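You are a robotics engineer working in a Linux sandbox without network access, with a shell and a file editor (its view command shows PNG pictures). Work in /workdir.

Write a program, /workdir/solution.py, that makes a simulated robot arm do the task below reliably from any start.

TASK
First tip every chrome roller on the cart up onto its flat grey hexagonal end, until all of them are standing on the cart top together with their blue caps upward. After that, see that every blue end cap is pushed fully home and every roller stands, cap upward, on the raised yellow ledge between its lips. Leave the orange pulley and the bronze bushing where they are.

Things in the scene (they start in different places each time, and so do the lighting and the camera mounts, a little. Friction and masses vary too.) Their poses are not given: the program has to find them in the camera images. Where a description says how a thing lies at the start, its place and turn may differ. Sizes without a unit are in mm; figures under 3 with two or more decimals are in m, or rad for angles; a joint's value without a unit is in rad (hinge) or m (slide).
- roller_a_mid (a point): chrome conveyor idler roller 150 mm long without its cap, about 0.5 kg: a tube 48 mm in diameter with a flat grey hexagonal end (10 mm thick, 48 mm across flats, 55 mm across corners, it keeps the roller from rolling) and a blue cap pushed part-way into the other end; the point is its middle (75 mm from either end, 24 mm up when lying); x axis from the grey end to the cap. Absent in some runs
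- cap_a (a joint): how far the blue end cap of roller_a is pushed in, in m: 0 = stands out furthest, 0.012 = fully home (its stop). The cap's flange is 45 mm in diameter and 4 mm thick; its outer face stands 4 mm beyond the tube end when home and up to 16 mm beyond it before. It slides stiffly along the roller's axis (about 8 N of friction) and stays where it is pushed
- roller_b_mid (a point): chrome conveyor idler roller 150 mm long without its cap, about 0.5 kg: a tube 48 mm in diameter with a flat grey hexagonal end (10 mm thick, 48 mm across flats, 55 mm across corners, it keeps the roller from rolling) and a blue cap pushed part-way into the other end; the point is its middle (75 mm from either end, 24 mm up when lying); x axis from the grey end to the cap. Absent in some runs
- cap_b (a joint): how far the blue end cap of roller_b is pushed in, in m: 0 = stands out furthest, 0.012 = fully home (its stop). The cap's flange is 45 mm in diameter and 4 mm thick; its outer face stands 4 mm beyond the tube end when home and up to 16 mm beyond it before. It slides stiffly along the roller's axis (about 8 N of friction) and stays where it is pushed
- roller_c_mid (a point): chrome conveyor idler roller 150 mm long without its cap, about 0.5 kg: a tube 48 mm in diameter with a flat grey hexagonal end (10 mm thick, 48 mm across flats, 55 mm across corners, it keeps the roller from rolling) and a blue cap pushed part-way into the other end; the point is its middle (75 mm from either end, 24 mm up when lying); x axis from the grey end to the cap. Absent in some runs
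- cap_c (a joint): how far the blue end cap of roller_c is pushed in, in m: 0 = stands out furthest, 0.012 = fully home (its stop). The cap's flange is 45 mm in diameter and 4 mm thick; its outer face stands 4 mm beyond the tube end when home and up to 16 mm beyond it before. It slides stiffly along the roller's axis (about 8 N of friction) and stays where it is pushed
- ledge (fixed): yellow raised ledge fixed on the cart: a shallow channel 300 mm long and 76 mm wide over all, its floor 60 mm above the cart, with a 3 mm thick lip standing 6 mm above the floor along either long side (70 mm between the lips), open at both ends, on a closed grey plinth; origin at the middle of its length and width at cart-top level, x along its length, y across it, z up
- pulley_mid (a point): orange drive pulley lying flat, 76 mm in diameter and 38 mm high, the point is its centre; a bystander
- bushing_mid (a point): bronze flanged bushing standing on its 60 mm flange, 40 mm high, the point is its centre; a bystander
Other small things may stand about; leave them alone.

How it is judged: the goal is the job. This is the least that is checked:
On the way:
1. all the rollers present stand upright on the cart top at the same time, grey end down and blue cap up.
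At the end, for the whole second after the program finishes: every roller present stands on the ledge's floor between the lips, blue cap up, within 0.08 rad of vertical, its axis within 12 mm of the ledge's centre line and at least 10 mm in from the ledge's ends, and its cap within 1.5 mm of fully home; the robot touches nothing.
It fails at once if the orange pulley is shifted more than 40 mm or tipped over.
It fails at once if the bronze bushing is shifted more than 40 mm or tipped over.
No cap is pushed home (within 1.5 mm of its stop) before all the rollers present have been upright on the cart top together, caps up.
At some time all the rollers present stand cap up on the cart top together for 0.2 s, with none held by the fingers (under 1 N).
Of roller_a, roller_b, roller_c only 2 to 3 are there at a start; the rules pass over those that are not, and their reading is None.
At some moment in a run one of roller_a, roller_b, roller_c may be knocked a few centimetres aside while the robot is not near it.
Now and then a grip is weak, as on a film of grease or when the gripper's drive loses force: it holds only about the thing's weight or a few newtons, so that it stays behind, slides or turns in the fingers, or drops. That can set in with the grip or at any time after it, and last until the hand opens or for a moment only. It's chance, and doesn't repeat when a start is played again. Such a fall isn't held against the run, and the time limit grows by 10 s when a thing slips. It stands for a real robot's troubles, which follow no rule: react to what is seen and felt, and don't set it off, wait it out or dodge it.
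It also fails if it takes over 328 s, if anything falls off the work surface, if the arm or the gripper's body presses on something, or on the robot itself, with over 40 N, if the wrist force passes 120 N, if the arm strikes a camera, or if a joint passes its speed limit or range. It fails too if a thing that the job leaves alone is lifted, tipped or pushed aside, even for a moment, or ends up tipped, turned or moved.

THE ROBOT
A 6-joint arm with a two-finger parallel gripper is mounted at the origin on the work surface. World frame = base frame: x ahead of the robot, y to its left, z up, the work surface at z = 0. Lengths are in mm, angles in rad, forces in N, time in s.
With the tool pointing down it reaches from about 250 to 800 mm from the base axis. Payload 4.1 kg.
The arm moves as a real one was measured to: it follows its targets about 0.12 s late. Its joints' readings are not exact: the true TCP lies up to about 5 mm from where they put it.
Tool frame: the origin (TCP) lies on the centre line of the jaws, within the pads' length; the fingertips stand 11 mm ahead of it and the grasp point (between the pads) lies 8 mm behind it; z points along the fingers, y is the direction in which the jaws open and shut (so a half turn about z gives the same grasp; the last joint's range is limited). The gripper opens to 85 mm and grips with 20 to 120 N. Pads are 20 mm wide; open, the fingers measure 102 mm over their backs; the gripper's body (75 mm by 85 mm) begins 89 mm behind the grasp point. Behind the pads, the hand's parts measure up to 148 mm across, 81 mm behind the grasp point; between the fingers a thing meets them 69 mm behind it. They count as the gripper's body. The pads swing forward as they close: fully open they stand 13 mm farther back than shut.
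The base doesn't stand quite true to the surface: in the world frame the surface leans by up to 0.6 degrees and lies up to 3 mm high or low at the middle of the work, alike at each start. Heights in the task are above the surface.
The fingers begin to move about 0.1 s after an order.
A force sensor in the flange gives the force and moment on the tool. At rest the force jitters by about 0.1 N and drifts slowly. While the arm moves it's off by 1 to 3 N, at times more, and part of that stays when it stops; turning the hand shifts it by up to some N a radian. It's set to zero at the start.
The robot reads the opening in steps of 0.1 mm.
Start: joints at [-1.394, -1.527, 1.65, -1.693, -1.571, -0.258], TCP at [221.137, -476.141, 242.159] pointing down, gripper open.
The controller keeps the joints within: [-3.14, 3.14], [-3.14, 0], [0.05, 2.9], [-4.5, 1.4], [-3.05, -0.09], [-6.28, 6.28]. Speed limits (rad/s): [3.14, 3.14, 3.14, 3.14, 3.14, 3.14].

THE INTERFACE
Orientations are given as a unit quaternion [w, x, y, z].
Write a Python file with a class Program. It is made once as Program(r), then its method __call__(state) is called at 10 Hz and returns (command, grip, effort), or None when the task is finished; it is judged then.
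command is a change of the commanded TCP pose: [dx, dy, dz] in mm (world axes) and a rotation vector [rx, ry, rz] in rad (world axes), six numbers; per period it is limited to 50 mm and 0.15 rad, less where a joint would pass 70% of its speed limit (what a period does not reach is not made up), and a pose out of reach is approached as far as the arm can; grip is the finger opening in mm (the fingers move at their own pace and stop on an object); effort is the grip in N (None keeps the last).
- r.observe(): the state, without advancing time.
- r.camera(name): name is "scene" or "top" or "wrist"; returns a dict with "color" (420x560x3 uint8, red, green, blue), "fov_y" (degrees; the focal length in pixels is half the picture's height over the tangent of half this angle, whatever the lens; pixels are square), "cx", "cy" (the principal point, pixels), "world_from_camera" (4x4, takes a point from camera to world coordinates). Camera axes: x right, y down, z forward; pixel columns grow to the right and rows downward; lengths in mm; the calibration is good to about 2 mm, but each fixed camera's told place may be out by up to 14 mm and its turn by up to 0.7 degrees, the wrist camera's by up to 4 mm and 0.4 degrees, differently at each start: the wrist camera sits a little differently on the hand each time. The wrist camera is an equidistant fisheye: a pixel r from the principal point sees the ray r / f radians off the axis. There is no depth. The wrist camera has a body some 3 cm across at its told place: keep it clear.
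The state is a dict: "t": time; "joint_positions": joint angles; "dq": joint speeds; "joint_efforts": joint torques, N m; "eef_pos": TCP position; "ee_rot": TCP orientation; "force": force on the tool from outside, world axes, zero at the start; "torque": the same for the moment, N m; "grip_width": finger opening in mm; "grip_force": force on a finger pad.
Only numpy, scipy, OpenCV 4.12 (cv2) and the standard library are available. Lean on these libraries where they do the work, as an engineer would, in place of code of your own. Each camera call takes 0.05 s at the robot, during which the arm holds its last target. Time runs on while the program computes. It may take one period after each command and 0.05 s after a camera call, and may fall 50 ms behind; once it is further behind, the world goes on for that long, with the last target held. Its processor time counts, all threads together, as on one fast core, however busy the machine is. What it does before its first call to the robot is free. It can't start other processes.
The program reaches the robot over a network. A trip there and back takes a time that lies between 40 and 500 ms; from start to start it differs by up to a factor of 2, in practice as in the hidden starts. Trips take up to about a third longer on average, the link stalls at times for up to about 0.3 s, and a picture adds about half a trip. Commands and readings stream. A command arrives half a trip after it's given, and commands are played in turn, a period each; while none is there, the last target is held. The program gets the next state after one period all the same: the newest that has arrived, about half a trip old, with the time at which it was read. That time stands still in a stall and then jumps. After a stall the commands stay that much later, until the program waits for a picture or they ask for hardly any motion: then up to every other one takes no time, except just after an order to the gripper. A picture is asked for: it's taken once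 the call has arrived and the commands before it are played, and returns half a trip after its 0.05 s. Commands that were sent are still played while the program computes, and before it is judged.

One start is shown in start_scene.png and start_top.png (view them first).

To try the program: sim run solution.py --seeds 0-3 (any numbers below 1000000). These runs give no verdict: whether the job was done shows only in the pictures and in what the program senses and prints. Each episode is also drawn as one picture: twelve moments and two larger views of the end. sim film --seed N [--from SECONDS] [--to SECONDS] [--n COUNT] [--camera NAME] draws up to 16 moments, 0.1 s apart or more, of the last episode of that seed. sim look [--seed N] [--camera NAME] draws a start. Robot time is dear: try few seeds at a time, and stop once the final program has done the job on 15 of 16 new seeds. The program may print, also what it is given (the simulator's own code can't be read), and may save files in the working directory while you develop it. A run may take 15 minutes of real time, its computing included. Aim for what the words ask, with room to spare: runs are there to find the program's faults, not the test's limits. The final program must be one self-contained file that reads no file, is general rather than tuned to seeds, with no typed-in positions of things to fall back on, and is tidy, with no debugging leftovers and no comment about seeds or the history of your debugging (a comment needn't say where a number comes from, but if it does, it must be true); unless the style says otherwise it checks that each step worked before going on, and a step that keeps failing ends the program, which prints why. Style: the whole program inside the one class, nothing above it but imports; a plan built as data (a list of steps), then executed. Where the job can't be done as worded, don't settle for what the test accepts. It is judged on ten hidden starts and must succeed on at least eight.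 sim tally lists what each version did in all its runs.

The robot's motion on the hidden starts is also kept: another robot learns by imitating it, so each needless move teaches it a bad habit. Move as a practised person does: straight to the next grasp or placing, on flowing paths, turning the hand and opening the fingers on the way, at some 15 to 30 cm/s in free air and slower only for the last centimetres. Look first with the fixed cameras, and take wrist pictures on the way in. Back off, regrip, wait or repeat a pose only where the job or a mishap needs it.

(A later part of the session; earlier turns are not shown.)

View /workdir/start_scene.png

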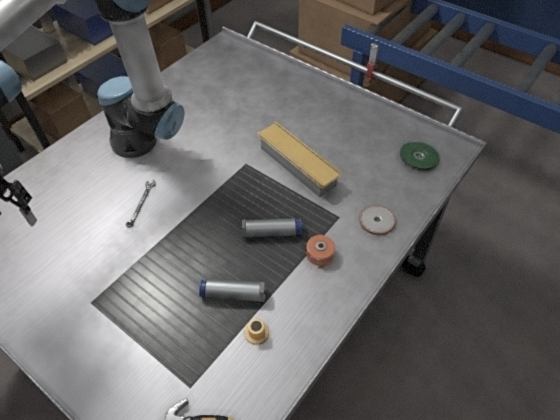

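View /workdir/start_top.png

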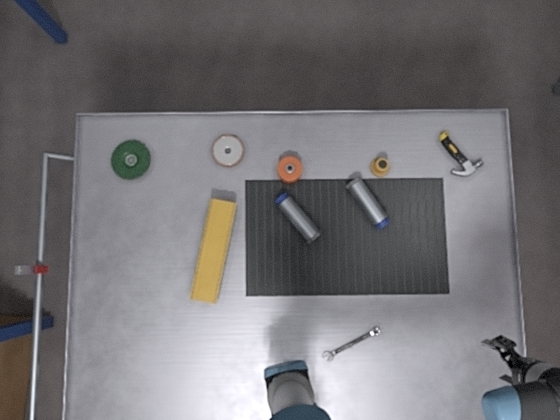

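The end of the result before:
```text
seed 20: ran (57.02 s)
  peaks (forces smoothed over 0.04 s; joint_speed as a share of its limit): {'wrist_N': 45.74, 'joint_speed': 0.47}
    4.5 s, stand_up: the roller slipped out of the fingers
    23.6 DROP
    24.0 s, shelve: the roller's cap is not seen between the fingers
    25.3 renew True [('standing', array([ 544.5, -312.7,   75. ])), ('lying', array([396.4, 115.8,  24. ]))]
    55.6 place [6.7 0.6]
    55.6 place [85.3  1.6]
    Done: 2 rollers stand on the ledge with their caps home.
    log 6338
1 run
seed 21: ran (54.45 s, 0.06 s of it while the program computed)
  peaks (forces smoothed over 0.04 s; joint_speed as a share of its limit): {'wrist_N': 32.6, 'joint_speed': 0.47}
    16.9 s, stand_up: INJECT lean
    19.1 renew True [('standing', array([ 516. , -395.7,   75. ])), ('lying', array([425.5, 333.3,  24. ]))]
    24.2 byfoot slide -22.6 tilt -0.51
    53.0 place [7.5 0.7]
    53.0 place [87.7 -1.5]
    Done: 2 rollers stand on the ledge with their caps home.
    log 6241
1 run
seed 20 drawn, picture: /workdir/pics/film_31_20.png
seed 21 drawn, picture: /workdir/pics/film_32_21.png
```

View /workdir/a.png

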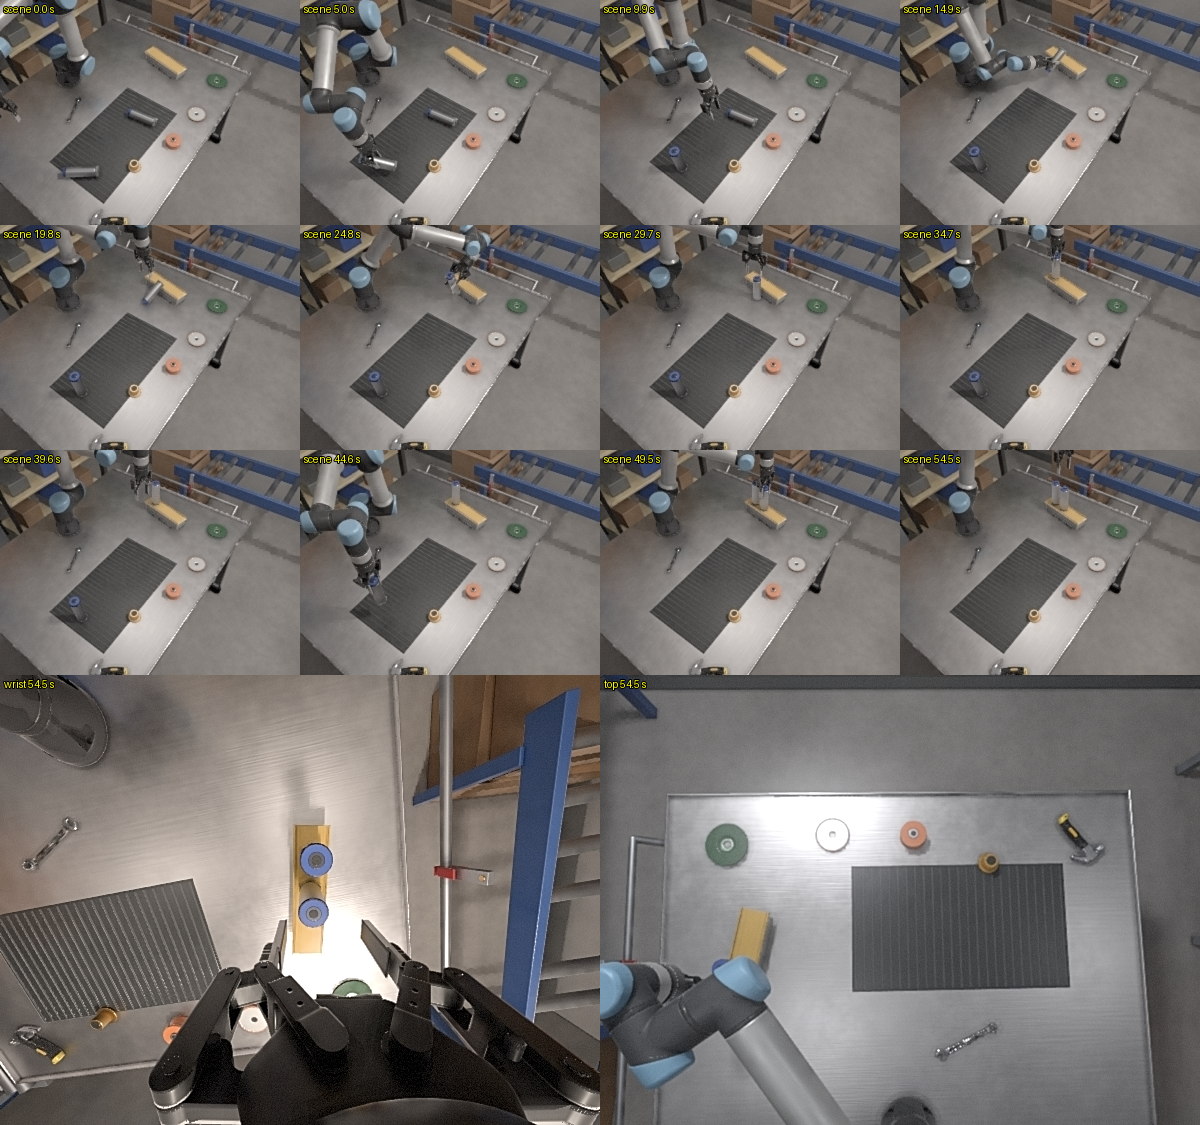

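```bash
cd /workdir; sed -n 1,480p solution.py
```

```bash
cd /workdir; sed -n '590,$p' solution.py; awk 'length>100{print FILENAME":"FNR": "length}' solution.py
```

```bash
cd /workdir; python3 - <<'E'
import pickle,numpy as np,cv2
log,_=pickle.load(open('d/run_3340.pkl','rb'))
t=np.array([l[0]['t'] for l in log]);P=np.array([l[0]['eef_pos'] for l in log]);t,i=np.unique(t,return_index=True);P=P[i]
v=np.linalg.norm(np.diff(P,axis=0),axis=1)/np.diff(t);im=np.full((450,1900,3),255,np.uint8)
for y,c in((v,(0,0,255)),(P[1:,2],(255,0,0)),(np.array([log[k][0]['grip_width'] for k in i[1:]]),(0,150,0))): cv2.polylines(im,[np.c_[t[1:]*30,440-y].astype(np.int32)],False,c)
cv2.imwrite('m.png',im)
E
```

View /workdir/m.png

```text
from itertools import combinations, permutations, product
from types import SimpleNamespace

import cv2
import numpy as np
from scipy import ndimage
from scipy.spatial.transform import Rotation


class Program:
    """Stands the rollers up on the cart, then puts each on the ledge and presses its cap home.

    A hand pose is [x, y, z, yaw, pitch] of the TCP. The jaw axis is always level, yaw is the
    heading of the hand's camera side, and a positive pitch swings the fingers toward it.
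    Steps and motions are generators that yield one robot command per period.
    """

    class Mishap(Exception):
        """A step did not have its intended result."""

    PERIOD = 0.1
    UP = np.array([0.0, 0.0, 1.0])

    # The things, mm.
    RADIUS, HALF, CAP_RADIUS = 24.0, 75.0, 22.5
    CAP_HOME, CAP_TRAVEL = 154.0, 12.0
    CAP_FACE = 163.0           # grey end to the face of a cap that is part-way in
    FLOOR, LIP = 60.0, 66.0
    LEDGE_HALF = np.array([150.0, 38.0])
    SPACING = 85.0             # between rollers on the ledge

    # The arm (UR5e dimensions) and the hand, as balls [x, y, z, radius] in the tool frame.
    SHOULDER, UPPER, FORE, SIDE, WRIST, TOOL = 162.5, 425.0, 392.2, 133.3, 99.7, 297.0
    JOINT_LOW = np.array([-3.0, -3.0, 0.45, -4.35, -2.85, -6.1])
    JOINT_HIGH = np.array([3.0, -0.15, 2.7, 1.25, -0.3, 6.1])
    FINGERS = [[0, side * y, z, radius] for side in (-1, 1) for y, z, radius in
               ((40, -6, 10), (41, -28, 11), (44, -50, 13))]
    KNUCKLES = [[0, 52, -78, 22], [0, -52, -78, 22], [0, 50, -105, 25], [0, -50, -105, 25]]
    BODY = [[0, 0, -130, 50], [0, 0, -170, 48], [0, 0, -210, 45], [0, 0, -250, 45]]
    CAMERA = [[80, -24, -180, 30]]
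    HAND = np.array(FINGERS + KNUCKLES + BODY + CAMERA, float)

    # Handling.
    OPEN = 72.0                            # mm
    EMPTY = 33.0                           # the fingers hold nothing below this opening, mm
    FINGERTIP = 11.0                       # shut fingertips ahead of the TCP, mm
    EFFORT = 45.0                          # N
    SPEED, NEAR_SPEED = 270.0, 130.0       # mm/s
    TURN_SPEED, JOINT_SPEED = 1.2, 1.5     # rad/s
    SIDE_GRASP = 6.0                       # TCP toward the cap from a lying roller's middle
    TOP_GRASP = 108.0                      # TCP above a standing roller's foot
    TOUCH_FORCE, PRESS_FORCE, BUMP_FORCE = 5.0, 22.0, 22.0
    ROOM = 25.0                            # clearance that paths aim for, mm
    WORK_HALF_WIDTH = 660.0                # rollers are sought this far to either side, mm
    VIEW_SHIFTS = (0.0, 15.0, 50.0, -25.0, 70.0)  # each try of a step looks from a new place, mm
    TRIES = len(VIEW_SHIFTS)

    def __init__(self, r):
        cv2.setNumThreads(1)
        self.r = r
        self.state = r.observe()
        self.pose = self.measured_pose()
        self.joints = np.array(self.state["joint_positions"])
        self.home = self.pose.copy()
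        self.grip = self.OPEN
        self.mount, self.mount_error = None, np.zeros(3)
        self.top_errors = []
        self.rollers, self.bystanders = [], []
        self.ledge = self.free_space = self.held = self.last_look = None
        self.all_stood = False
        self.view_shift = 0.0
        self.job = self.run()

    def __call__(self, state):
        self.state = state
        return next(self.job, None)

    # ------------------------------------------------------------------ the plan

    def make_plan(self):
        """The steps that remain, as a list of (name, roller)."""
        plan = []
        lying = [r for r in self.rollers if r.stage == "lying"]
        for roller in min(permutations(lying), key=self.order_cost):
            plan += [("reach_lying", roller), ("stand_up", roller)]
        if self.all_stood:
            plan += [("press_cap", r) for r in self.rollers if r.stage == "shelved"]
        loose = [r for r in self.rollers if r.stage in ("lying", "standing")]
        for index, roller in enumerate(sorted(loose, key=lambda r: abs(self.on_ledge(r.mid)[1]))):
            plan.append(("reach_standing", roller))
            if index == 0 and not self.all_stood:
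                plan.append(("check_standing", None))
            plan += [("shelve", roller), ("press_cap", roller)]
        return plan + [("check_shelved", None)]

    def order_cost(self, rollers):
        """The length of the tour, plus a penalty where a later roller crowds the fingers."""
        stops = [self.pose[:2]] + [r.mid[:2] for r in rollers] + [self.ledge.mid[:2]]
        cost = np.linalg.norm(np.diff(stops, axis=0), axis=1).sum()
        for first, later in combinations(rollers, 2):
            fingers = self.placed(self.side_grasp(first, 0.7)[-1][None], np.array(self.FINGERS))
            cost += 30 * max(15 - self.roller_gap(fingers, later)[0], 0)
        return cost

    def run(self):
        """Executes the plan; after a mishap, looks at the scene again and plans anew."""
        failures = {}
        try:
            self.survey()
            plan = self.make_plan()
            while plan:
                name, roller = plan.pop(0)
                key = name, id(roller)
                self.view_shift = self.VIEW_SHIFTS[failures.get(key, 0)]
                try:
                    yield from getattr(self, name)(roller)
                except self.Mishap as mishap:
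                    print(f"{self.state['t']:.1f} s, {name}: {mishap}")
                    failures[key] = failures.get(key, 0) + 1
                    if failures[key] == self.TRIES:
                        raise self.Mishap(f"{name} failed {self.TRIES} times")
                    yield from self.recover()
                    plan = self.make_plan()
            print(f"Done: {len(self.rollers)} rollers stand on the ledge with their caps home.")
        except self.Mishap as mishap:
            print(f"Giving up: {mishap}")

    # ------------------------------------------------------------------ the steps

    def reach_lying(self, roller):
        """Brings the slanted fingers around a lying roller, looking at it on the way in."""
        for _ in range(2):
            pitch, route = self.choose_side_grasp(roller)
            yield from self.move(route, self.OPEN)
            if self.sight(roller) < 35:
                break
        yield from self.move(self.side_grasp(roller, pitch)[1:], slow_end=True)

    def stand_up(self, roller):
        """Grips the lying roller, turns it a quarter turn and stands it on its grey end."""
        yield from self.take(roller)
        if self.held.axis[2] > -0.2:
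            pull = 90 * roller.axis[:2]
            levelling = -np.sign(self.pose[4]) * np.arcsin(-roller.axis[2])
            yield from self.move([self.pose + np.r_[pull, 10, 0, 0],
                                  self.pose + np.r_[1.3 * pull, 0, 0, levelling]])
            raise self.Mishap("the roller leant on the ledge and must be laid flat first")
        yield from self.move(self.choose_stand(roller))
        self.sight_held(self.picture("wrist"))
        yield from self.set_down(self.foot(roller) * (1, 1, 0), self.pose[3], 12)
        roller.stage, roller.flats = "standing", self.pose[3]

    def reach_standing(self, roller):
        """Brings the hand over a standing roller and looks at it."""
        for _ in range(2):
            yaw = self.choose_top_grasp(roller)
            look = self.view_over(roller.mid, 145, yaw)
            yield from self.move(self.route_to([look])[1], self.OPEN)
            if self.sight(roller) < 25:
                break

    def check_standing(self, _):
        """Sees, with as many cameras as it takes, that all the rollers stand on the cart."""
        unseen = self.without_cap(self.last_look, self.rollers)
        for name in ("top", "scene"):
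            unseen = unseen and self.without_cap(self.picture(name), unseen)
        if unseen:
            raise self.Mishap("a roller is not seen standing where it was put")
        self.all_stood = True
        return ()

    def shelve(self, roller):
        """Takes a standing roller from above and stands it on the ledge.

        It is carried high enough to clear the lips even if it slides down in the fingers. The
        ledge is looked at from beside it, in case a roller on it has been knocked.
        """
        grasp = np.r_[self.foot(roller) + self.TOP_GRASP * self.UP, self.pose[3], 0]
        yield from self.move([self.raised(grasp, 85), self.raised(grasp, 25), grasp], slow_end=True)
        yield from self.take(roller)
        lifted = np.r_[grasp[:2], self.LIP + self.CAP_FACE + 3, grasp[3:]]
        yaw = self.nearest(self.ledge.yaw, self.pose[3])
        aside = 80 * np.sign(self.on_ledge(roller.mid)[1]) * self.heading(yaw + np.pi / 2)
        slot = self.free_slot()
        hover = np.r_[(self.slot_place(slot) + aside)[:2], lifted[2], yaw, 0]
        yield from self.move(self.route_to([hover], start=[lifted])[1])
        view = self.picture("wrist")
        self.sight_held(view)
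        self.sight_ledge(view, slot)
        self.sight_shelved(view, slot)
        hover[:2] = (self.slot_place(self.free_slot()) + aside)[:2]
        if abs(self.free_slot() - slot) > 12:
            yield from self.move([hover])
        yield from self.set_down(self.slot_place(self.free_slot()),
                                 self.nearest(self.ledge.yaw, yaw), 13)
        roller.stage, roller.flats = "shelved", yaw + np.pi / 2

    def press_cap(self, roller):
        """Pushes the cap with the shut fingertips until the force shows it is at its stop."""
        home = self.FLOOR + self.CAP_HOME + self.FINGERTIP
        over = np.r_[roller.mid[:2], home + self.CAP_TRAVEL + 11, self.pose[3], 0]
        if self.pose[2] > home - 20 or np.linalg.norm(over[:2] - self.pose[:2]) > 20:
            yield from self.move(self.route_to([self.raised(over, 40)])[1], self.OPEN)
            self.sight(roller)
            self.check_place(roller)
            over[:2] = roller.mid[:2]
        yield from self.move([over], 0.0, opening_tick=-3)
        yield from self.fingers(0.0, lambda width: width < 35)
        stop = yield from self.feel_down(self.PRESS_FORCE, home - 12, 1.5)
        if stop is None or abs(stop - home) > 11:
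            raise self.Mishap("the cap's stop was not felt at its height")
        roller.stage, roller.length = "done", self.CAP_HOME

    def check_shelved(self, _):
        """Withdraws the hand over the row and sees that every roller stands in its place."""
        middle = np.mean([r.mid for r in self.rollers], axis=0)
        yaw = self.nearest(self.ledge.yaw, self.pose[3])
        clear = self.view_over(middle, 190, yaw)
        yield from self.move([self.raised(self.pose, 35), clear], self.OPEN)
        view = self.picture("wrist")
        for roller in self.rollers:
            seen = self.find_near(view, roller)
            if not seen:
                raise self.Mishap("a roller is not seen standing on the ledge")
            roller.mid = seen.mid
            self.check_place(roller)

    def check_place(self, roller):
        along, across = np.abs(self.on_ledge(roller.mid))
        if along > 128 or across > 9:
            roller.stage = "standing"
            raise self.Mishap("a roller stands too near the ledge's edge")

    def recover(self):
        """Frees the hand and finds the rollers again, moving no further than that takes."""
        held = self.held
        if held:
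            try:
                self.check_hold()
                yield from self.feel_down(self.TOUCH_FORCE, 20 + 35 * held.roller.axis[2], 2.0)
                yield from self.let_go()
            except self.Mishap:
                self.held = None
                stayed_behind = np.all(np.abs(self.pose - held.grasp) < (30, 30, 130, 0.5, 0.5))
                if stayed_behind:
                    held.roller.mid, held.roller.axis = held.taken_from
                    return
        away = self.departure(self.pose) if self.pose[2] < 260 else self.pose
        high = np.r_[away[:2], max(away[2], 250.0), away[3], 0]
        route = [away, np.r_[high[:2], max(away[2], 200.0), away[3:]], high]
        yield from self.move(route, self.OPEN, opening_tick=0, guarded=False)
        if self.renew_rollers([self.picture("wrist"), self.picture("top")]):
            return
        # Swing out of the top camera's view, keeping clear of the base on the way.
        high[2] = max(high[2], 300.0)
        ahead = [np.r_[np.linalg.norm(self.home[:2]), 0.0, high[2:]]] if high[1] > 100 else []
        yield from self.move([high, *ahead, np.r_[self.home[:2], high[2:]]])
        if not self.renew_rollers([self.picture("top")]):
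            raise self.Mishap("a roller can no longer be found")

    # ------------------------------------------------------------------ hand and touch

    def fingers(self, opening, arrived):
        self.grip = opening
        for _ in range(35):
            yield self.command(self.pose)
            if arrived(self.state["grip_width"]):
                return
        raise self.Mishap("the fingers are blocked")

    def take(self, roller):
        yield from self.fingers(20.0, lambda width: width < self.EMPTY
                                or (width < 57 and self.state["grip_force"] > 5))
        if self.state["grip_width"] < self.EMPTY:
            raise self.Mishap("the fingers missed the roller")
        frame = self.frames(self.pose)
        self.held = SimpleNamespace(
            roller=roller, mid=(roller.mid - self.pose[:3]) @ frame, axis=roller.axis @ frame,
            grasp=self.pose, taken_from=(roller.mid, roller.axis))

    def let_go(self):
        self.held = None
        yield from self.fingers(self.OPEN, lambda width: width > 58)

    def set_down(self, place, yaw, doubt):
        """Stands the held roller on a place, feeling its way over the last doubt mm."""
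        roller = self.held.roller
        end = self.upright_pose(place + doubt * self.UP, yaw)
        route = [np.r_[end[:2], max(end[2] + 15, self.pose[2] - 25), end[3:]], end]
        if abs(end[4] - self.pose[4]) > 0.1 and (abs(end[4]) > 1.4 or self.cost(route) > 10):
            raise self.Mishap("the roller has turned too far in the fingers")
        yield from self.move(route, slow_end=True)
        if (yield from self.feel_down(self.TOUCH_FORCE, end[2] - 32, 1.5)) is None:
            # A weak grip lets the roller ride up in the fingers with hardly any force.
            self.sight_held(self.picture("wrist"))
            if self.foot(roller)[2] > place[2] + 10 or roller.axis[2] < 0.97:
                raise self.Mishap("the roller has not come down on its foot")
        roller.mid, roller.axis = place + self.HALF * self.UP, self.UP
        yield from self.let_go()

    def feel_down(self, force, lowest, step):
        """Creeps down until a force is felt and eases off; returns that TCP height, or None.

        The target never leads the last reading by more than a few steps, so that a slow or
        stalled link cannot drive the hand on into the contact.
        """
        rest, start = [], self.pose[2]
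        for _ in range(250):
            height, felt = self.state["eef_pos"][2], self.state["force"][2]
            if len(rest) < 3 or height > start + 3:
                rest = rest[-2:] + [felt]
            elif felt - np.median(rest) > force:
                yield self.command(np.r_[self.pose[:2], height + 0.3, self.pose[3:]])
                return height
            if height < lowest:
                break
            target = np.clip(height - 3 * step, self.pose[2] - step, self.pose[2])
            yield self.command(np.r_[self.pose[:2], target, self.pose[3:]])
            self.check_hold()
        return None

    def check_hold(self):
        if self.held and self.state["grip_width"] < self.EMPTY:
            raise self.Mishap("the roller slipped out of the fingers")

    # ------------------------------------------------------------------ motion

    def command(self, pose):
        frame = self.frames(pose)
        turn = Rotation.from_matrix(frame @ self.frames(self.pose).T).as_rotvec()
        change = np.r_[pose[:3] - self.pose[:3], turn]
        self.joints = self.arm(pose[None])[0][0]
        self.pose = pose.copy()
        if self.held:
            self.held.roller.mid = pose[:3] + frame @ self.held.mid
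            self.held.roller.axis = frame @ self.held.axis
        return change, self.grip, self.EFFORT

    def move(self, route, opening=None, opening_tick=2, slow_end=False, guarded=True):
        """Flows through the poses of a route; smoothing in time rounds corners and ends."""
        poses = self.along(route, 12)
        times = self.durations(poses, self.arm(poses)[0])
        if slow_end:
            length = np.linalg.norm(poses[-1, :3] - poses[-2, :3])
            times[-12:] = np.maximum(times[-12:], length / self.NEAR_SPEED)
        times = np.r_[0, np.cumsum(times + 1e-6)]
        ticks = np.linspace(0, times[-1], int(np.ceil(times[-1] / self.PERIOD)) + 1)
        path = np.column_stack([np.interp(ticks, times, column) for column in poses.T])
        path = ndimage.convolve1d(np.pad(path, ((1, 2), (0, 0)), "edge"),
                                  np.array([1, 2, 3, 2, 1]) / 9, axis=0, mode="nearest")
        forces = []
        for tick, pose in enumerate(path):
            if opening is not None and tick == opening_tick % len(path):
                self.grip = opening
            yield self.command(pose)
            self.check_hold()
            if np.linalg.norm(self.state["eef_pos"] - poses[0, :3]) > 4:
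                forces = forces[-5:] + [np.array(self.state["force"])]
            if guarded and forces and np.linalg.norm(forces[-1] - forces[0]) > self.BUMP_FORCE:
                for back in path[max(tick - 6, 0):tick][::-1]:
                    yield self.command(back)
                raise self.Mishap("the hand bumped into something")

    def along(self, route, count, start=None):
        """Poses along a route, count to a leg."""
        corners = np.array([self.pose if start is None else start] + list(route))
        legs = np.linspace(corners[:-1], corners[1:], count, endpoint=False, axis=1)
        return np.vstack([legs.reshape(-1, 5), corners[-1]])

    def durations(self, poses, joints):
        change = np.diff(poses, axis=0)
        return np.max([np.linalg.norm(change[:, :3], axis=1) / self.SPEED,
                       np.linalg.norm(change[:, 3:], axis=1) / self.TURN_SPEED,
                       np.abs(np.diff(joints, axis=0)).max(axis=1) / self.JOINT_SPEED], axis=0)

    # ------------------------------------------------------------------ grasps and routes

    def side_grasp(self, roller, pitch):
        """Poses to look from, come in by and grip at, the hand leaning over the cap end."""
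        back = self.unit(roller.axis * (1, 1, 0))
        yaw = self.nearest(np.arctan2(back[1], back[0]) + np.pi * (pitch > 0), self.pose[3])
        if abs(self.joints[5] - (yaw - self.pose[3])) > 4.2:
            yaw += 2 * np.pi * np.sign(self.joints[5])
        grasp = np.r_[roller.mid + self.SIDE_GRASP * roller.axis, yaw, pitch]
        look = grasp[:3] + (100 if pitch > 0 else 10) * back + (100 + abs(self.view_shift)) * self.UP
        above = grasp[:3] + (35 if pitch > 0 else 10) * back + 50 * self.UP
        return [np.r_[look, yaw, np.clip(pitch, -0.25, 0.7)], np.r_[above, yaw, pitch], grasp]

    def choose_side_grasp(self, roller):
        """The best pitch to take a lying roller with, and the route to look at it from."""
        options = []
        for slant, side in product(np.linspace(0.7 - np.arcsin(roller.axis[2]), 0.25, 4), (1, -1)):
            cost, route = self.route_to(self.side_grasp(roller, side * slant), roller)
            options.append((cost - 5 * slant - 0.3 * side, side * slant, route[:-2]))
        return self.best(options, "the roller is out of reach")

    def choose_stand(self, roller):
        """The route that stands the held roller on a nearby spot with room around it."""
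        steps = np.arange(-300, 301, 20.0)
        spots = roller.mid[:2] + np.array(list(product(steps, steps)))
        costs = self.spot_costs(spots, roller) + np.linalg.norm(spots - roller.mid[:2], axis=1) / 150
        options = []
        for _ in range(4):
            index = np.argmin(costs)
            spot, spot_cost = spots[index], costs[index]
            costs[np.linalg.norm(spots - spot, axis=1) < 70] = np.inf
            for turn, lift in product(np.arange(-4, 5) * 0.6, (0, 55)):
                end = self.upright_pose(np.r_[spot, 0], self.pose[3] + turn)
                crest = self.raised(0.4 * self.pose + 0.6 * end, 60 + lift)
                route = [self.raised(self.pose, 35 + lift), crest, self.raised(end, 42 + lift / 2)]
                leaving = [end, self.departure(end), self.raised(self.departure(end), 100)]
                options.append((spot_cost + self.cost(route + leaving), route))
        return self.best(options, "there is no room to stand the roller")[0]

    def spot_costs(self, spots, roller):
        """How much a roller standing on each spot would be in the way or hard to reach."""
        def short(distance, wanted):
            return np.maximum(wanted - distance, 0) / 20

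        def apart(point):
            return np.linalg.norm(spots - point[:2], axis=1)

        reach = np.linalg.norm(spots, axis=1)
        costs = short(reach, 420) + short(-reach, -660) + 2 * short(self.free_space(spots), 55)
        costs += short(self.ledge_distance(np.c_[spots, np.zeros(len(spots))]), 120)
        for thing in self.bystanders:
            costs += short(apart(thing.mid), 190)
        for other in self.rollers:
            if other is not roller:
                costs += short(apart(other.mid), 150)
                if other.stage == "lying":
                    costs += short(apart(other.mid + 110 * other.axis), 150)
        return costs

    def choose_top_grasp(self, roller):
        """The yaw to take a standing roller with, such that its flats will face the lips."""
        if not self.ledge.sighted:
            self.ledge.yaw = self.nearest(self.ledge.yaw, self.pose[3], np.pi)
        goal = self.nearest(self.ledge.yaw, self.pose[3])
        middle = self.nearest(roller.flats + np.pi / 2, goal, np.pi / 3)
        options = []
        for yaw in middle + np.arange(-2, 3) * np.pi / 3:
            grasp = np.r_[roller.mid + (self.TOP_GRASP - self.HALF) * self.UP, yaw, 0]
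            turning = (yaw - goal) ** 2 + (yaw - self.pose[3]) ** 2
            options.append((self.cost([grasp], roller, self.raised(grasp, 100)) + turning / 2, yaw))
        return self.best(options, "the standing roller is out of reach")[0]

    def free_slot(self):
        """The place along the ledge for the next roller: the row grows away from the camera."""
        slots = np.arange(-120.0, 121.0)
        room = np.full(len(slots), self.SPACING - 5)
        for roller in self.shelved():
            room = np.minimum(room, np.abs(slots - self.on_ledge(roller.mid)[0]))
        return slots[np.argmax(room - np.abs(slots - self.SPACING) / 20)]

    def shelved(self):
        return [r for r in self.rollers if r.stage in ("shelved", "done")]

    def slot_place(self, slot):
        return np.r_[(self.ledge.mid + slot * self.heading(self.ledge.yaw))[:2], self.FLOOR]

    def upright_pose(self, place, yaw):
        """The hand pose at which the held roller is upright with its foot at a place."""
        pitch = np.arctan2(self.held.axis[0], -self.held.axis[2])
        pose = np.r_[place + self.HALF * self.UP, yaw, pitch]
        pose[:3] -= self.frames(pose) @ self.held.mid
        return pose

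    def view_over(self, point, height, yaw):
        """An upright pose from which the camera sees a point clear of the fingers."""
        behind = (20 + self.view_shift) * self.heading(yaw)
        return np.r_[point - behind + (height + abs(self.view_shift)) * self.UP, yaw, 0]

    def departure(self, pose):
        """The pose that draws the fingers straight back from whatever they are at."""
        return pose - np.r_[70 * self.frames(pose)[:, 2], 0, 0]

    def route_to(self, ending, target=None, start=None):
        """The cost and poses of the lowest clear arc that leads to the given last poses."""
        goal = ending[0]
```

```text
        """Tool-frame balls in the world, a row for each pose."""
        centres = poses[:, None, :3] + balls[:, :3] @ self.frames(poses).transpose(0, 2, 1)
        return np.dstack([centres, np.tile(balls[:, 3], (len(poses), 1))])

    def hand_balls(self, poses, links):
        wrist = np.stack([links[3][0], links[4][0], links[4][1]], axis=1)
        wrist = np.dstack([wrist, np.full(wrist.shape[:2], links[4][2])])
        return np.hstack([self.placed(poses, self.HAND), wrist])

    def foot(self, roller):
        return roller.mid - self.HALF * roller.axis

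    def on_ledge(self, points):
        """Coordinates along and across the ledge."""
        return (points - self.ledge.mid) @ self.heading(self.ledge.yaw + np.array([0, np.pi / 2])).T

    def over_ledge(self, point):
        return np.all(np.abs(self.on_ledge(point)) < self.LEDGE_HALF)

    def in_work_area(self, point, margin=0.0):
        return (250 + margin < np.linalg.norm(point[:2]) < 920 - margin and point[0] > 150
                and abs(point[1]) < self.WORK_HALF_WIDTH - margin)

    def ledge_distance(self, points):
        outside = np.maximum(np.abs(self.on_ledge(points)) - self.LEDGE_HALF, 0)
        return np.hypot(np.linalg.norm(outside, axis=-1), np.maximum(points[..., 2] - self.LIP, 0))

    # ------------------------------------------------------------------ cameras

    def picture(self, name):
        """A picture as its camera's pose, maps of brightness, blue and yellow, and blue blobs."""
        shot = self.r.camera(name)
        place = np.array(shot["world_from_camera"], float)
        origin = place[:3, 3]
        if name == "wrist":
            origin = origin + self.frames(self.pose) @ self.mount_error
        elif name == "top":
            origin = origin + self.top_error()
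        colour = shot["color"].astype(np.float32)
        coarse = colour[::6, ::6] + 5
        white = np.median(coarse / coarse.mean(axis=2, keepdims=True), axis=(0, 1))
        red, green, blue = cv2.split(cv2.GaussianBlur(colour / white, (0, 0), 0.7))
        blueness = (blue - np.maximum(red, green)) / (blue + 20)
        return SimpleNamespace(
            origin=origin, frame=place[:3, :3], fisheye=name == "wrist",
            focal=len(colour) / 2 / np.tan(np.radians(shot["fov_y"]) / 2),
            centre=np.array([shot["cx"], shot["cy"]]),
            light=np.log(cv2.cvtColor(colour, cv2.COLOR_RGB2GRAY) + 15),
            blue=blueness, caps=self.blobs(blueness, 0.08, 0.13, 40 if name == "wrist" else 4),
            yellow=(red + green - 2 * blue) / (red + green + 40))

    def top_error(self):
        return np.median(self.top_errors, axis=0) if self.top_errors else np.zeros(3)

    @staticmethod
    def project(view, points):
        local = (points - view.origin) @ view.frame
        flat, depth = local[..., :2], local[..., 2:]
        if not view.fisheye:
            return view.centre + view.focal * flat / depth
        radius = np.linalg.norm(flat, axis=-1, keepdims=True) + 1e-9
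        return view.centre + view.focal * flat / radius * np.arctan2(radius, depth)

    @staticmethod
    def rays(view, pixels):
        flat = (pixels - view.centre) / view.focal
        angle = np.linalg.norm(flat, axis=-1, keepdims=True) + 1e-9
        depth = angle / np.tan(angle) if view.fisheye else np.ones_like(angle)
        return np.concatenate([flat, depth], axis=-1) @ view.frame.T

    def locate(self, view, pixels, height):
        """The points at a given height that the pixels show."""
        rays = self.rays(view, pixels)
        return view.origin + rays * (height - view.origin[2]) / np.minimum(rays[..., 2:], -1e-3)

    def in_view(self, view, points):
        return np.all(np.abs(self.project(view, points) - view.centre) < view.centre, axis=-1)

    def sample(self, view, image, points):
        pixels = self.project(view, points)
        return ndimage.map_coordinates(image, [pixels[..., 1], pixels[..., 0]], order=1, mode="nearest")

    @staticmethod
    def blobs(image, faint, strong, least):
        """Patches of a colour map, each cut at half its own strength: centre, area, outline."""
        labels, _ = ndimage.label(image > faint)
        found = []
        for index, box in enumerate(ndimage.find_objects(labels), 1):
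            patch = np.where(labels[box] == index, image[box], 0)
            if (patch > strong).sum() >= least:
                mask = patch > np.percentile(patch[patch > strong], 90) / 2
                corner = np.array([box[1].start, box[0].start])
                outlines, _ = cv2.findContours(mask.astype(np.uint8), cv2.RETR_EXTERNAL,
                                               cv2.CHAIN_APPROX_NONE)
                outline = np.vstack([o for o in outlines if 2 * len(o) > max(map(len, outlines))])
                found.append(SimpleNamespace(centre=corner + ndimage.center_of_mass(mask)[::-1],
                                             area=mask.sum(), outline=corner + outline[:, 0]))
        return found

    def faint_caps(self, view):
        """Further thin, pale blue blobs: all that shows of a lying roller's cap once it is home."""
        size = 15 if view.fisheye else 9
        ground = cv2.medianBlur(np.clip(128 + 400 * view.blue, 0, 255).astype(np.uint8), 2 * size + 1)
        thin = view.blue - np.maximum((ground - 128.0) / 400, -0.02)
        return [blob for blob in self.blobs(thin, 0.035, 0.055, size - 4)
                if all(np.linalg.norm(blob.centre - cap.centre) > size for cap in view.caps)]

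    def footprint(self, view, blob, height):
        """Centre, length, width and heading of the rectangle around a blob at some height."""
        points = self.locate(view, blob.outline, height)[:, :2].astype(np.float32)
        centre, (a, b), angle = cv2.minAreaRect(points)
        return np.r_[centre, height], max(a, b), min(a, b), np.radians(angle + 90 * (b > a))

    # ------------------------------------------------------------------ seeing

    def survey(self):
        """The first look: ledge, bystanders, rollers, free space and the wrist camera's mount."""
        top = self.picture("top")
        self.ledge = self.find_ledge(top) or self.find_ledge(self.picture("scene"))
        if not self.ledge:
            raise self.Mishap("the ledge is not in view")
        for blob in self.blobs(top.yellow, 0.1, 0.15, 25):
            mid, length, _, _ = self.footprint(top, blob, 30.0)
            if length < 130 and not self.over_ledge(mid):
                self.bystanders.append(SimpleNamespace(mid=mid, sighted=False))
        self.rollers = self.detect(top)[:3]
        if len(self.rollers) < 2:
            raise self.Mishap("fewer than two rollers are in view")
        self.map_free_space(top)
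        self.calibrate_mount(self.picture("wrist"))

    def find_ledge(self, view):
        """The yellow patch of the ledge's size; paler yellows are let in where glare cuts it up."""
        for level in (0.2, 0.15, 0.11, 0.08, 0.06):
            for blob in self.blobs(1.0 * (view.yellow > level), 0.5, 0.5, 500):
                mid, length, width, yaw = self.footprint(view, blob, self.LIP)
                if abs(length - 300) < 18 and abs(width - 78) < 14 and self.in_work_area(mid):
                    return SimpleNamespace(mid=mid, yaw=yaw, sighted=False, seen=0.0)
        return None

    def calibrate_mount(self, view):
        """Finds the wrist camera's sideways offset from where it sees the open fingertips."""
        self.mount = self.frames(self.pose).T @ np.c_[view.frame, view.origin - self.pose[:3]]
        share = np.linspace(0.1, 0.9, 8)[:, None]
        points, outward = [], []
        for side in (-1, 1):
            mirror = np.array([1, side, 1])
            for a, b, normal in (((10, 43.2, -4), (-10, 43.2, -4), (0, -1, 0)),
                                 ((10, 43.2, -4), (10, 49.0, -4), (1, 0, 0)),
                                 ((-10, 43.2, -4), (-10, 43.2, -45), (-0.7, -0.7, 0))):
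                points.append((a + share * np.subtract(b, a)) * mirror)
                outward.append(np.tile(0.7 * mirror * normal, (len(share), 1)))
        points, outward = np.vstack(points), np.vstack(outward)
        steps = np.arange(-6, 6.1, 0.25)
        errors = np.array(list(product(steps, steps, [0.0])))
        outside, inside = (
            self.sample(view, view.light, self.pose[:3]
                        + (points + sign * outward - errors[:, None]) @ self.frames(self.pose).T)
            for sign in (1, -1))
        contrast = np.tanh((outside - inside) / 0.5).mean(axis=1)
        if contrast.max() > 0.12:
            self.mount_error = errors[np.argmax(contrast)]

    def map_free_space(self, top):
        """Maps the distance to the nearest small thing on the cart, rollers aside."""
        cell, extent = 5.0, 900.0
        steps = np.arange(-extent, extent, cell)
        grid = np.stack(np.meshgrid(steps, steps, [10.0], indexing="ij"), axis=-1)[:, :, 0]
        light = (40 * self.sample(top, top.light, grid)).astype(np.uint8)
        odd = cv2.blur(cv2.absdiff(light, cv2.medianBlur(light, 21)), (3, 3)) > 10
        for roller in self.rollers:
            ends = [tuple(int(v) for v in ((roller.mid + t * roller.axis)[1::-1] + extent) / cell)
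                    for t in (-80, 90)]
            odd = cv2.line(odd.astype(np.uint8), *ends, 0, 21)
        distance = cell * ndimage.distance_transform_edt(odd == 0)
        self.free_space = lambda spots: ndimage.map_coordinates(
            distance, ((spots - self.top_error()[:2] + extent) / cell).T, order=1)

    def strip(self, view, origins, axes, stations):
        """Brightness profiles across supposed tubes, at stations along each axis."""
        across = self.unit(np.cross(axes, view.origin - origins))
        points = (origins[:, None, None] + stations[:, None, None] * axes[:, None, None]
                  + np.linspace(-30, 30, 21)[:, None] * across[:, None, None])
        return self.sample(view, view.light, points)

    def tube_score(self, view, caps, axes):
        """How much the picture looks like a tube behind each cap: long edges, a bright middle."""
        light = self.strip(view, caps, axes, np.linspace(-140, -18, 15))
        slope = np.diff(light, axis=2)
        stripes = np.abs(np.tanh(slope / 0.05).mean(axis=1)).mean(axis=1)
        edges = np.abs(np.tanh(slope / 0.1).reshape(len(axes), 3, 5, -1).mean(axis=2))
        sides = np.minimum(edges[..., :4].max(axis=2), edges[..., -4:].max(axis=2)).mean(axis=1)
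        rims = np.maximum(light[..., 2:5].min(axis=2), light[..., -5:-2].min(axis=2))
        ridge = np.tanh((light[..., 7:14].mean(axis=2) - rims) / 0.2).mean(axis=1)
        return 0.5 * stripes + 0.5 * sides + 0.2 * ridge

    def resting_axes(self, cap, yaws):
        """For each heading, the axis of a roller that lies flat, or with its foot on the ledge."""
        behind = np.arange(40.0, 138.0, 4.0)
        level = self.heading(yaws)
        blocked = self.ledge_distance(cap - behind[:, None] * level[:, None]) == 0
        slope = (blocked.any(axis=1) * np.arctan2(self.LIP, behind[blocked.argmax(axis=1)] - 10))
        return np.cos(slope)[:, None] * level - np.outer(np.sin(slope), self.UP)

    def fit_lying(self, view, blob, level, length=CAP_FACE):
        """The lying roller that a blue blob is the cap of, if there is a tube behind it."""
        cap = self.locate(view, blob.centre, level + self.RADIUS + 6) - 6 * self.UP
        fingers = self.placed(self.pose[None], np.array(self.FINGERS + self.KNUCKLES))
        _, longest, shortest, flange_yaw = self.footprint(view, blob, cap[2])
        if (not 20 < longest < 72 or not self.in_work_area(cap)
                or self.gap(fingers, view.origin, cap, 0)[0] < 2):
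            return None
        yaws = np.radians(np.arange(0, 360, 3.0))
        scores = self.tube_score(view, np.tile(cap, (len(yaws), 1)), self.resting_axes(cap, yaws))
        yaw = yaws[np.argmax(scores - 0.6 * (1 - shortest / longest) * np.cos(yaws - flange_yaw) ** 2)]
        turns, shifts = np.array(list(product(np.radians(np.arange(-4, 4.1, 0.5)), (-3, 0, 3)))).T
        axes = self.resting_axes(cap, yaw + turns)
        scores = self.tube_score(view, cap + np.outer(shifts, self.heading(yaw + np.pi / 2)), axes)
        axis = axes[np.argmax(scores)]
        if scores.max() < 0.35 or not self.in_view(view, cap - 130 * axis):
            return None
        return self.record("lying", cap - length / 2 * axis, axis, scores.max())

    def fit_standing(self, view, blob, level, length=CAP_FACE):
        """The standing roller that a blue blob is the cap of, if the blob is such a disc."""
        face, longest, shortest, _ = self.footprint(view, blob, level + length)
        if shortest < 34 or longest > 56 or not self.in_work_area(face):
            return None
        return self.record("shelved" if level else "standing",
                           np.r_[face[:2], level + self.HALF], self.UP, 0.7)

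    def record(self, stage, mid, axis, score):
        """A roller; its stage goes from lying through standing and shelved to done."""
        return SimpleNamespace(stage=stage, mid=mid, axis=axis, score=score,
                               length=self.CAP_FACE, flats=0.0, sighted=False)

    def detect(self, view):
        """The rollers whose caps a picture shows plainly, the clearest first."""
        found = []
        for blob in view.caps:
            if not view.fisheye and not self.in_work_area(self.locate(view, blob.centre, 60.0)):
                continue
            for fit, level in product((self.fit_standing, self.fit_lying), (self.FLOOR, 0.0)):
                roller = fit(view, blob, level)
                if roller and roller.score > 0.5 and self.over_ledge(roller.mid) == bool(level):
                    found.append(roller)
                    break
        return sorted(found, key=lambda r: -r.score)

    def find_tube(self, view, roller, others):
        """A lost roller found by its bare tube, lying near where it last was, or None.

        The cap is taken to point the way it toppled; if that end has been looked at in vain,
        the other way.
        """
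        centre = np.r_[roller.mid[:2], self.RADIUS]
        along, across = np.arange(-328, 329, 8.0)[:, None, None], np.arange(-330, 331, 3.0)[:, None]
        mids, axes = [], []
        for yaw in np.radians(np.arange(0, 180, 4.0)):
            grid = centre + along * self.heading(yaw) + across * self.heading(yaw + np.pi / 2)
            slope = np.tanh(np.gradient(self.sample(view, view.light, grid), axis=1) / 0.08)
            stripes = cv2.blur(np.abs(cv2.blur(slope, (1, 17))), (17, 1))
            peaks = grid[(stripes > 0.35) & (stripes == ndimage.maximum_filter(stripes, 9))]
            for shift in (-6, -3, 0, 3, 6):
                mids.append(peaks + shift * self.heading(yaw + np.pi / 2))
                axes.append(np.tile(self.heading(yaw), (len(peaks), 1)))
        mids, axes = np.vstack(mids), np.vstack(axes)
        whole = self.in_view(view, mids + 90 * axes) & self.in_view(view, mids - 90 * axes)
        if not whole.any():
            return None
        mids, axes = mids[whole], axes[whole]
        # Unlike ribs and edges on the cart, a tube's stripes stop at both its ends.
        light = self.strip(view, mids, axes, np.array([-98, -40, 0, 40, 98]))
        change = light[:, ::4] - light[:, 1:4].mean(axis=1, keepdims=True)
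        ends = np.tanh(change.std(axis=2).min(axis=1) / 0.15)
        scores = ends * self.tube_score(view, mids + 79 * axes, axes)
        in_front = [self.placed(self.pose[None], np.array(self.FINGERS + self.KNUCKLES))[0]]
        in_front += [np.r_[r.mid + t * r.axis, 30] for r in others for t in (-60, -20, 20, 60)]
        for index in np.argsort(-scores)[:(scores > (0.7 if view.fisheye else 0.45)).sum()]:
            mid, axis = mids[index], axes[index]
            if (self.in_work_area(mid, 50) and self.ledge_distance(mid) > 20
                    and self.gap(np.vstack(in_front), view.origin, mid, 0) > 0):
                tried = roller.stage == "lying" and np.linalg.norm(mid - roller.mid) < 35
                toward = -roller.axis if tried else mid - centre
                return self.record("lying", mid, axis if axis @ toward > 0 else -axis, scores[index])
        return None

    def renew_rollers(self, views):
        """Renews the record of the rollers if the pictures show them all; says if they did."""
        found = []

        def add(rollers):
            for new in rollers:
                if new and all(np.linalg.norm(new.mid - old.mid) > 45 for old in found):
                    found.append(new)

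        for view in views:
            add(self.detect(view))
        if len(found) < len(self.rollers):
            faint = [(self.fit_lying(views[0], blob, level), level)
                     for blob in self.faint_caps(views[0]) for level in (0.0, self.FLOOR)]
            add(sorted((r for r, level in faint if r and r.score > 0.7
                        and self.over_ledge(r.mid) == bool(level)), key=lambda r: -r.score))
        rollers = min(permutations(self.rollers), key=lambda order: sum(
            np.sqrt(np.linalg.norm(a.mid - b.mid)) for a, b in zip(order, found)))
        if len(found) == len(rollers) - 1:
            add([self.find_tube(views[0], rollers[-1], found)])
        if len(found) < len(rollers):
            return False
        for roller, seen in zip(rollers, found):
            if seen.stage != "shelved" or self.moved(roller, seen) > 25 or roller.mid[2] != seen.mid[2]:
                roller.stage, roller.mid, roller.axis = seen.stage, seen.mid, seen.axis
        self.all_stood |= all(r.stage == "standing" for r in self.rollers)
        return True

    def moved(self, roller, seen):
        """How far a roller's ends are from where they were thought to be."""
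        return (np.linalg.norm(seen.mid - roller.mid)
                + self.HALF * np.linalg.norm(seen.axis - roller.axis))

    def find_near(self, view, roller, caps=None):
        """A roller as a picture shows it, lying or standing as before and near there, or None."""
        fit = self.fit_lying if roller.stage == "lying" else self.fit_standing
        cap_end = roller.mid + self.HALF * roller.axis
        level = self.FLOOR * (min(cap_end[2], self.foot(roller)[2]) > 45)
        fits = [fit(view, cap, level, roller.length) for cap in caps or view.caps
                if np.linalg.norm(self.locate(view, cap.centre, cap_end[2]) - cap_end) < 190]
        fits = [f for f in fits if f and np.linalg.norm(f.mid - roller.mid) < 110
                and min(self.rollers, key=lambda r: self.moved(r, f)) is roller]
        return min(fits, key=lambda f: self.moved(roller, f) - 200 * f.score, default=None)

    def sight(self, roller):
        """Corrects a roller's pose from a wrist picture; returns how far it was out.

        Neighbours that have been knocked aside are noted too. A small shift at a roller's first
        sighting is the top camera's error, and corrects all that only that camera has seen.
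        """
        view = self.last_look = self.picture("wrist")
        seen = self.find_near(view, roller)
        if not seen:
            seen = self.find_near(view, roller, self.faint_caps(view))
            if not seen or seen.score < 0.6:
                raise self.Mishap("the roller is not where it was")
        shift, out = seen.mid - roller.mid, self.moved(roller, seen)
        first_time, roller.sighted = not roller.sighted, True
        roller.mid, roller.axis = seen.mid, seen.axis
        if first_time and out < min(32, np.linalg.norm(shift) + 5):
            before = self.top_error()
            self.top_errors.append(before + shift)
            for thing in self.rollers + self.bystanders + [self.ledge]:
                if not thing.sighted:
                    thing.mid = thing.mid + self.top_error() - before
        for other in self.rollers:
            if other is not roller and other.stage in ("lying", "standing"):
                seen = self.find_near(view, other)
                if seen and seen.score >= 0.7 and np.linalg.norm(seen.mid - other.mid) > 20:
                    other.mid, other.axis, other.sighted = seen.mid, seen.axis, True
        return out

    def sight_held(self, view):
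        """Notes from a wrist picture whether the held roller has slid or turned in the fingers."""
        held, frame = self.held, self.frames(self.pose)
        mount = self.mount[:3, 3] + self.mount_error
        view = SimpleNamespace(**{**vars(view), "origin": mount, "frame": self.mount[:3, :3]})
        if held.grasp[4] > 0:
            mid, axis = self.held_by_foot(view)
        else:
            mid, axis = self.held_by_cap(view)
        if np.linalg.norm(axis - held.axis) > 0.17:
            held.mid, held.axis = mid, axis
        elif not -6 < (mid - held.mid) @ held.axis < 8:
            held.mid = (mid @ held.axis) * held.axis
        held.roller.mid, held.roller.axis = self.pose[:3] + frame @ held.mid, frame @ held.axis

    def held_by_cap(self, view):
        """The held roller's middle and axis in the tool frame, from its cap's place and size."""
        for cap in sorted(view.caps, key=lambda blob: -blob.area):
            rays = self.rays(view, cap.outline)
            rays /= np.hypot(rays[:, :1], rays[:, 2:])
            low, high = rays[:, 1].min(), rays[:, 1].max()
            band = 0.03 * (high - low)
            sides = rays[rays[:, 1] <= low + band].mean(0), rays[rays[:, 1] >= high - band].mean(0)
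            distance = 2 * self.CAP_RADIUS / (high - low - 2 / view.focal)  # blue bleeds
            face = view.origin + distance * np.mean(sides, axis=0)
            if abs(face[1]) < 8 and np.linalg.norm(face) < 150:
                face[1] = 0
                to_face = self.held.roller.length - self.HALF
                if self.held.grasp[4] == 0:
                    return (face[2] + to_face) * self.UP, self.held.axis
                axis = self.unit(face) if np.linalg.norm(face) > 40 else self.held.axis
                return face - to_face * axis, axis
        raise self.Mishap("the roller's cap is not seen between the fingers")

    def held_by_foot(self, view):
        """The held roller's middle and axis in the tool frame, from its grey end's outline."""
        # Edges as (along, sideways, toward the camera) in the roller's frame.
        corners = [(27.7 * np.cos(a), 27.7 * np.sin(a)) for a in np.radians([0, 60, 120, 180])]
        edges = [((t, *a), (t, *b)) for t in (-75, -65) for a, b in zip(corners, corners[1:])]
        for side in (-1, 1):
            edges.append(((-75, side * 27.7, 0), (-65, side * 27.7, 0)))
            edges += [((t, side * 23.5, 4 - 3 * side), (t + 18, side * 23.5, 4 - 3 * side))
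                      for t in (-60, -42)]
        a, b = np.array(edges).transpose(1, 0, 2)
        model = a[:, None] + np.linspace(0.15, 0.85, 4)[:, None] * (b - a)[:, None]
        slopes = np.gradient(cv2.GaussianBlur(view.light, (0, 0), 1.2))

        def best_fit(slides, tilts):
            slide, tilt, offset = np.array(list(product(slides, tilts, (-4, 0, 4)))).T[..., None]
            axes = np.hstack([np.sin(tilt), 0 * tilt, -np.cos(tilt)])
            facing = np.hstack([np.cos(tilt), 0 * tilt, np.sin(tilt)])
            mids = slide * axes + offset * facing
            frames = np.stack([axes, 0 * axes + (0, 1, 0), facing], axis=1)
            pixels = self.project(view, mids[:, None, None] + model @ frames[:, None])
            run = self.unit(pixels[:, :, -1:] - pixels[:, :, :1])
            down, right = (ndimage.map_coordinates(s, [pixels[..., 1], pixels[..., 0]], order=1)
                           for s in slopes)
            crossing = (down * run[..., 0] - right * run[..., 1]) / (np.hypot(down, right) + 0.03)
            scores = (crossing.mean(axis=2) ** 2).mean(axis=1)
            best = np.argmax(scores)
            return scores[best], mids[best], axes[best]

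        slide = self.held.mid @ self.held.axis
        tilt = np.arctan2(self.held.axis[0], -self.held.axis[2])
        kept = best_fit(slide + np.arange(-5, 5.1, 1), tilt + np.arange(-0.06, 0.061, 0.02))
        slipped = best_fit(np.arange(-75, 20, 2.5), np.arange(-1.5, -0.2, 0.04))
        return (slipped if slipped[0] > 1.3 * kept[0] else kept)[1:]

    def sight_ledge(self, view, slot):
        """Corrects the ledge's pose from its lips' outer edges and its end in a wrist picture."""
        along = np.linspace(max(slot - 90, -125), 125, 25)
        turns = np.radians(np.arange(-2, 2.1, 0.25)) if np.ptp(along) > self.ledge.seen else [0.0]
        turns, shifts = np.array(list(product(turns, np.arange(-32, 32.1, 0.5)))).T
        ahead = self.heading(self.ledge.yaw + turns)[:, None]
        across = self.heading(self.ledge.yaw + turns + np.pi / 2)[:, None]
        line = self.ledge.mid + shifts[:, None, None] * across + along[:, None] * ahead
        contrast = sum(sign * self.sample(view, view.yellow, line + side * (38 - sign * d) * across)
                       for side, sign, d in product((-1, 1), (-1, 1), (1.5, 4))).mean(axis=1) / 4
        best = np.argmax(contrast)
        if contrast[best] < 0.04:
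            raise self.Mishap("the ledge is not seen beside the hand")
        self.ledge.mid = self.ledge.mid + shifts[best] * across[best, 0]
        self.ledge.yaw += turns[best]
        self.ledge.seen = max(self.ledge.seen, np.ptp(along))
        if not self.ledge.sighted:
            shifts = np.arange(-30.0, 31.0)
            drop = self.floor_yellow(view, shifts + 147) - self.floor_yellow(view, shifts + 153)
            self.ledge.mid += shifts[np.argmax(drop)] * ahead[best, 0]
            self.ledge.sighted = True

    def floor_yellow(self, view, places):
        return self.sample(view, view.yellow, np.array([self.slot_place(x) for x in places]))

    def sight_shelved(self, view, slot):
        """Notes where the shelved rollers are now. One that is gone is sought at the end."""
        for roller in self.shelved():
            seen = self.find_near(view, roller)
            if seen:
                roller.mid = seen.mid
            elif np.mean(self.floor_yellow(view, slot + np.arange(-30, 31, 3)) < 0.1) > 0.2:
                raise self.Mishap("a fallen roller lies in the way on the ledge")

    def without_cap(self, view, rollers):
        """Those of the standing rollers on whose top a picture shows no cap."""
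        def shows(cap, roller):
            face, length, _, _ = self.footprint(view, cap, self.foot(roller)[2] + self.CAP_FACE)
            return np.linalg.norm((face - roller.mid)[:2]) < 45 and 30 < length < 85

        return [r for r in rollers if not any(shows(cap, r) for cap in view.caps)]
solution.py:385: 101
solution.py:401: 101
solution.py:670: 104
solution.py:692: 102
solution.py:804: 103
solution.py:874: 101
solution.py:900: 104
```

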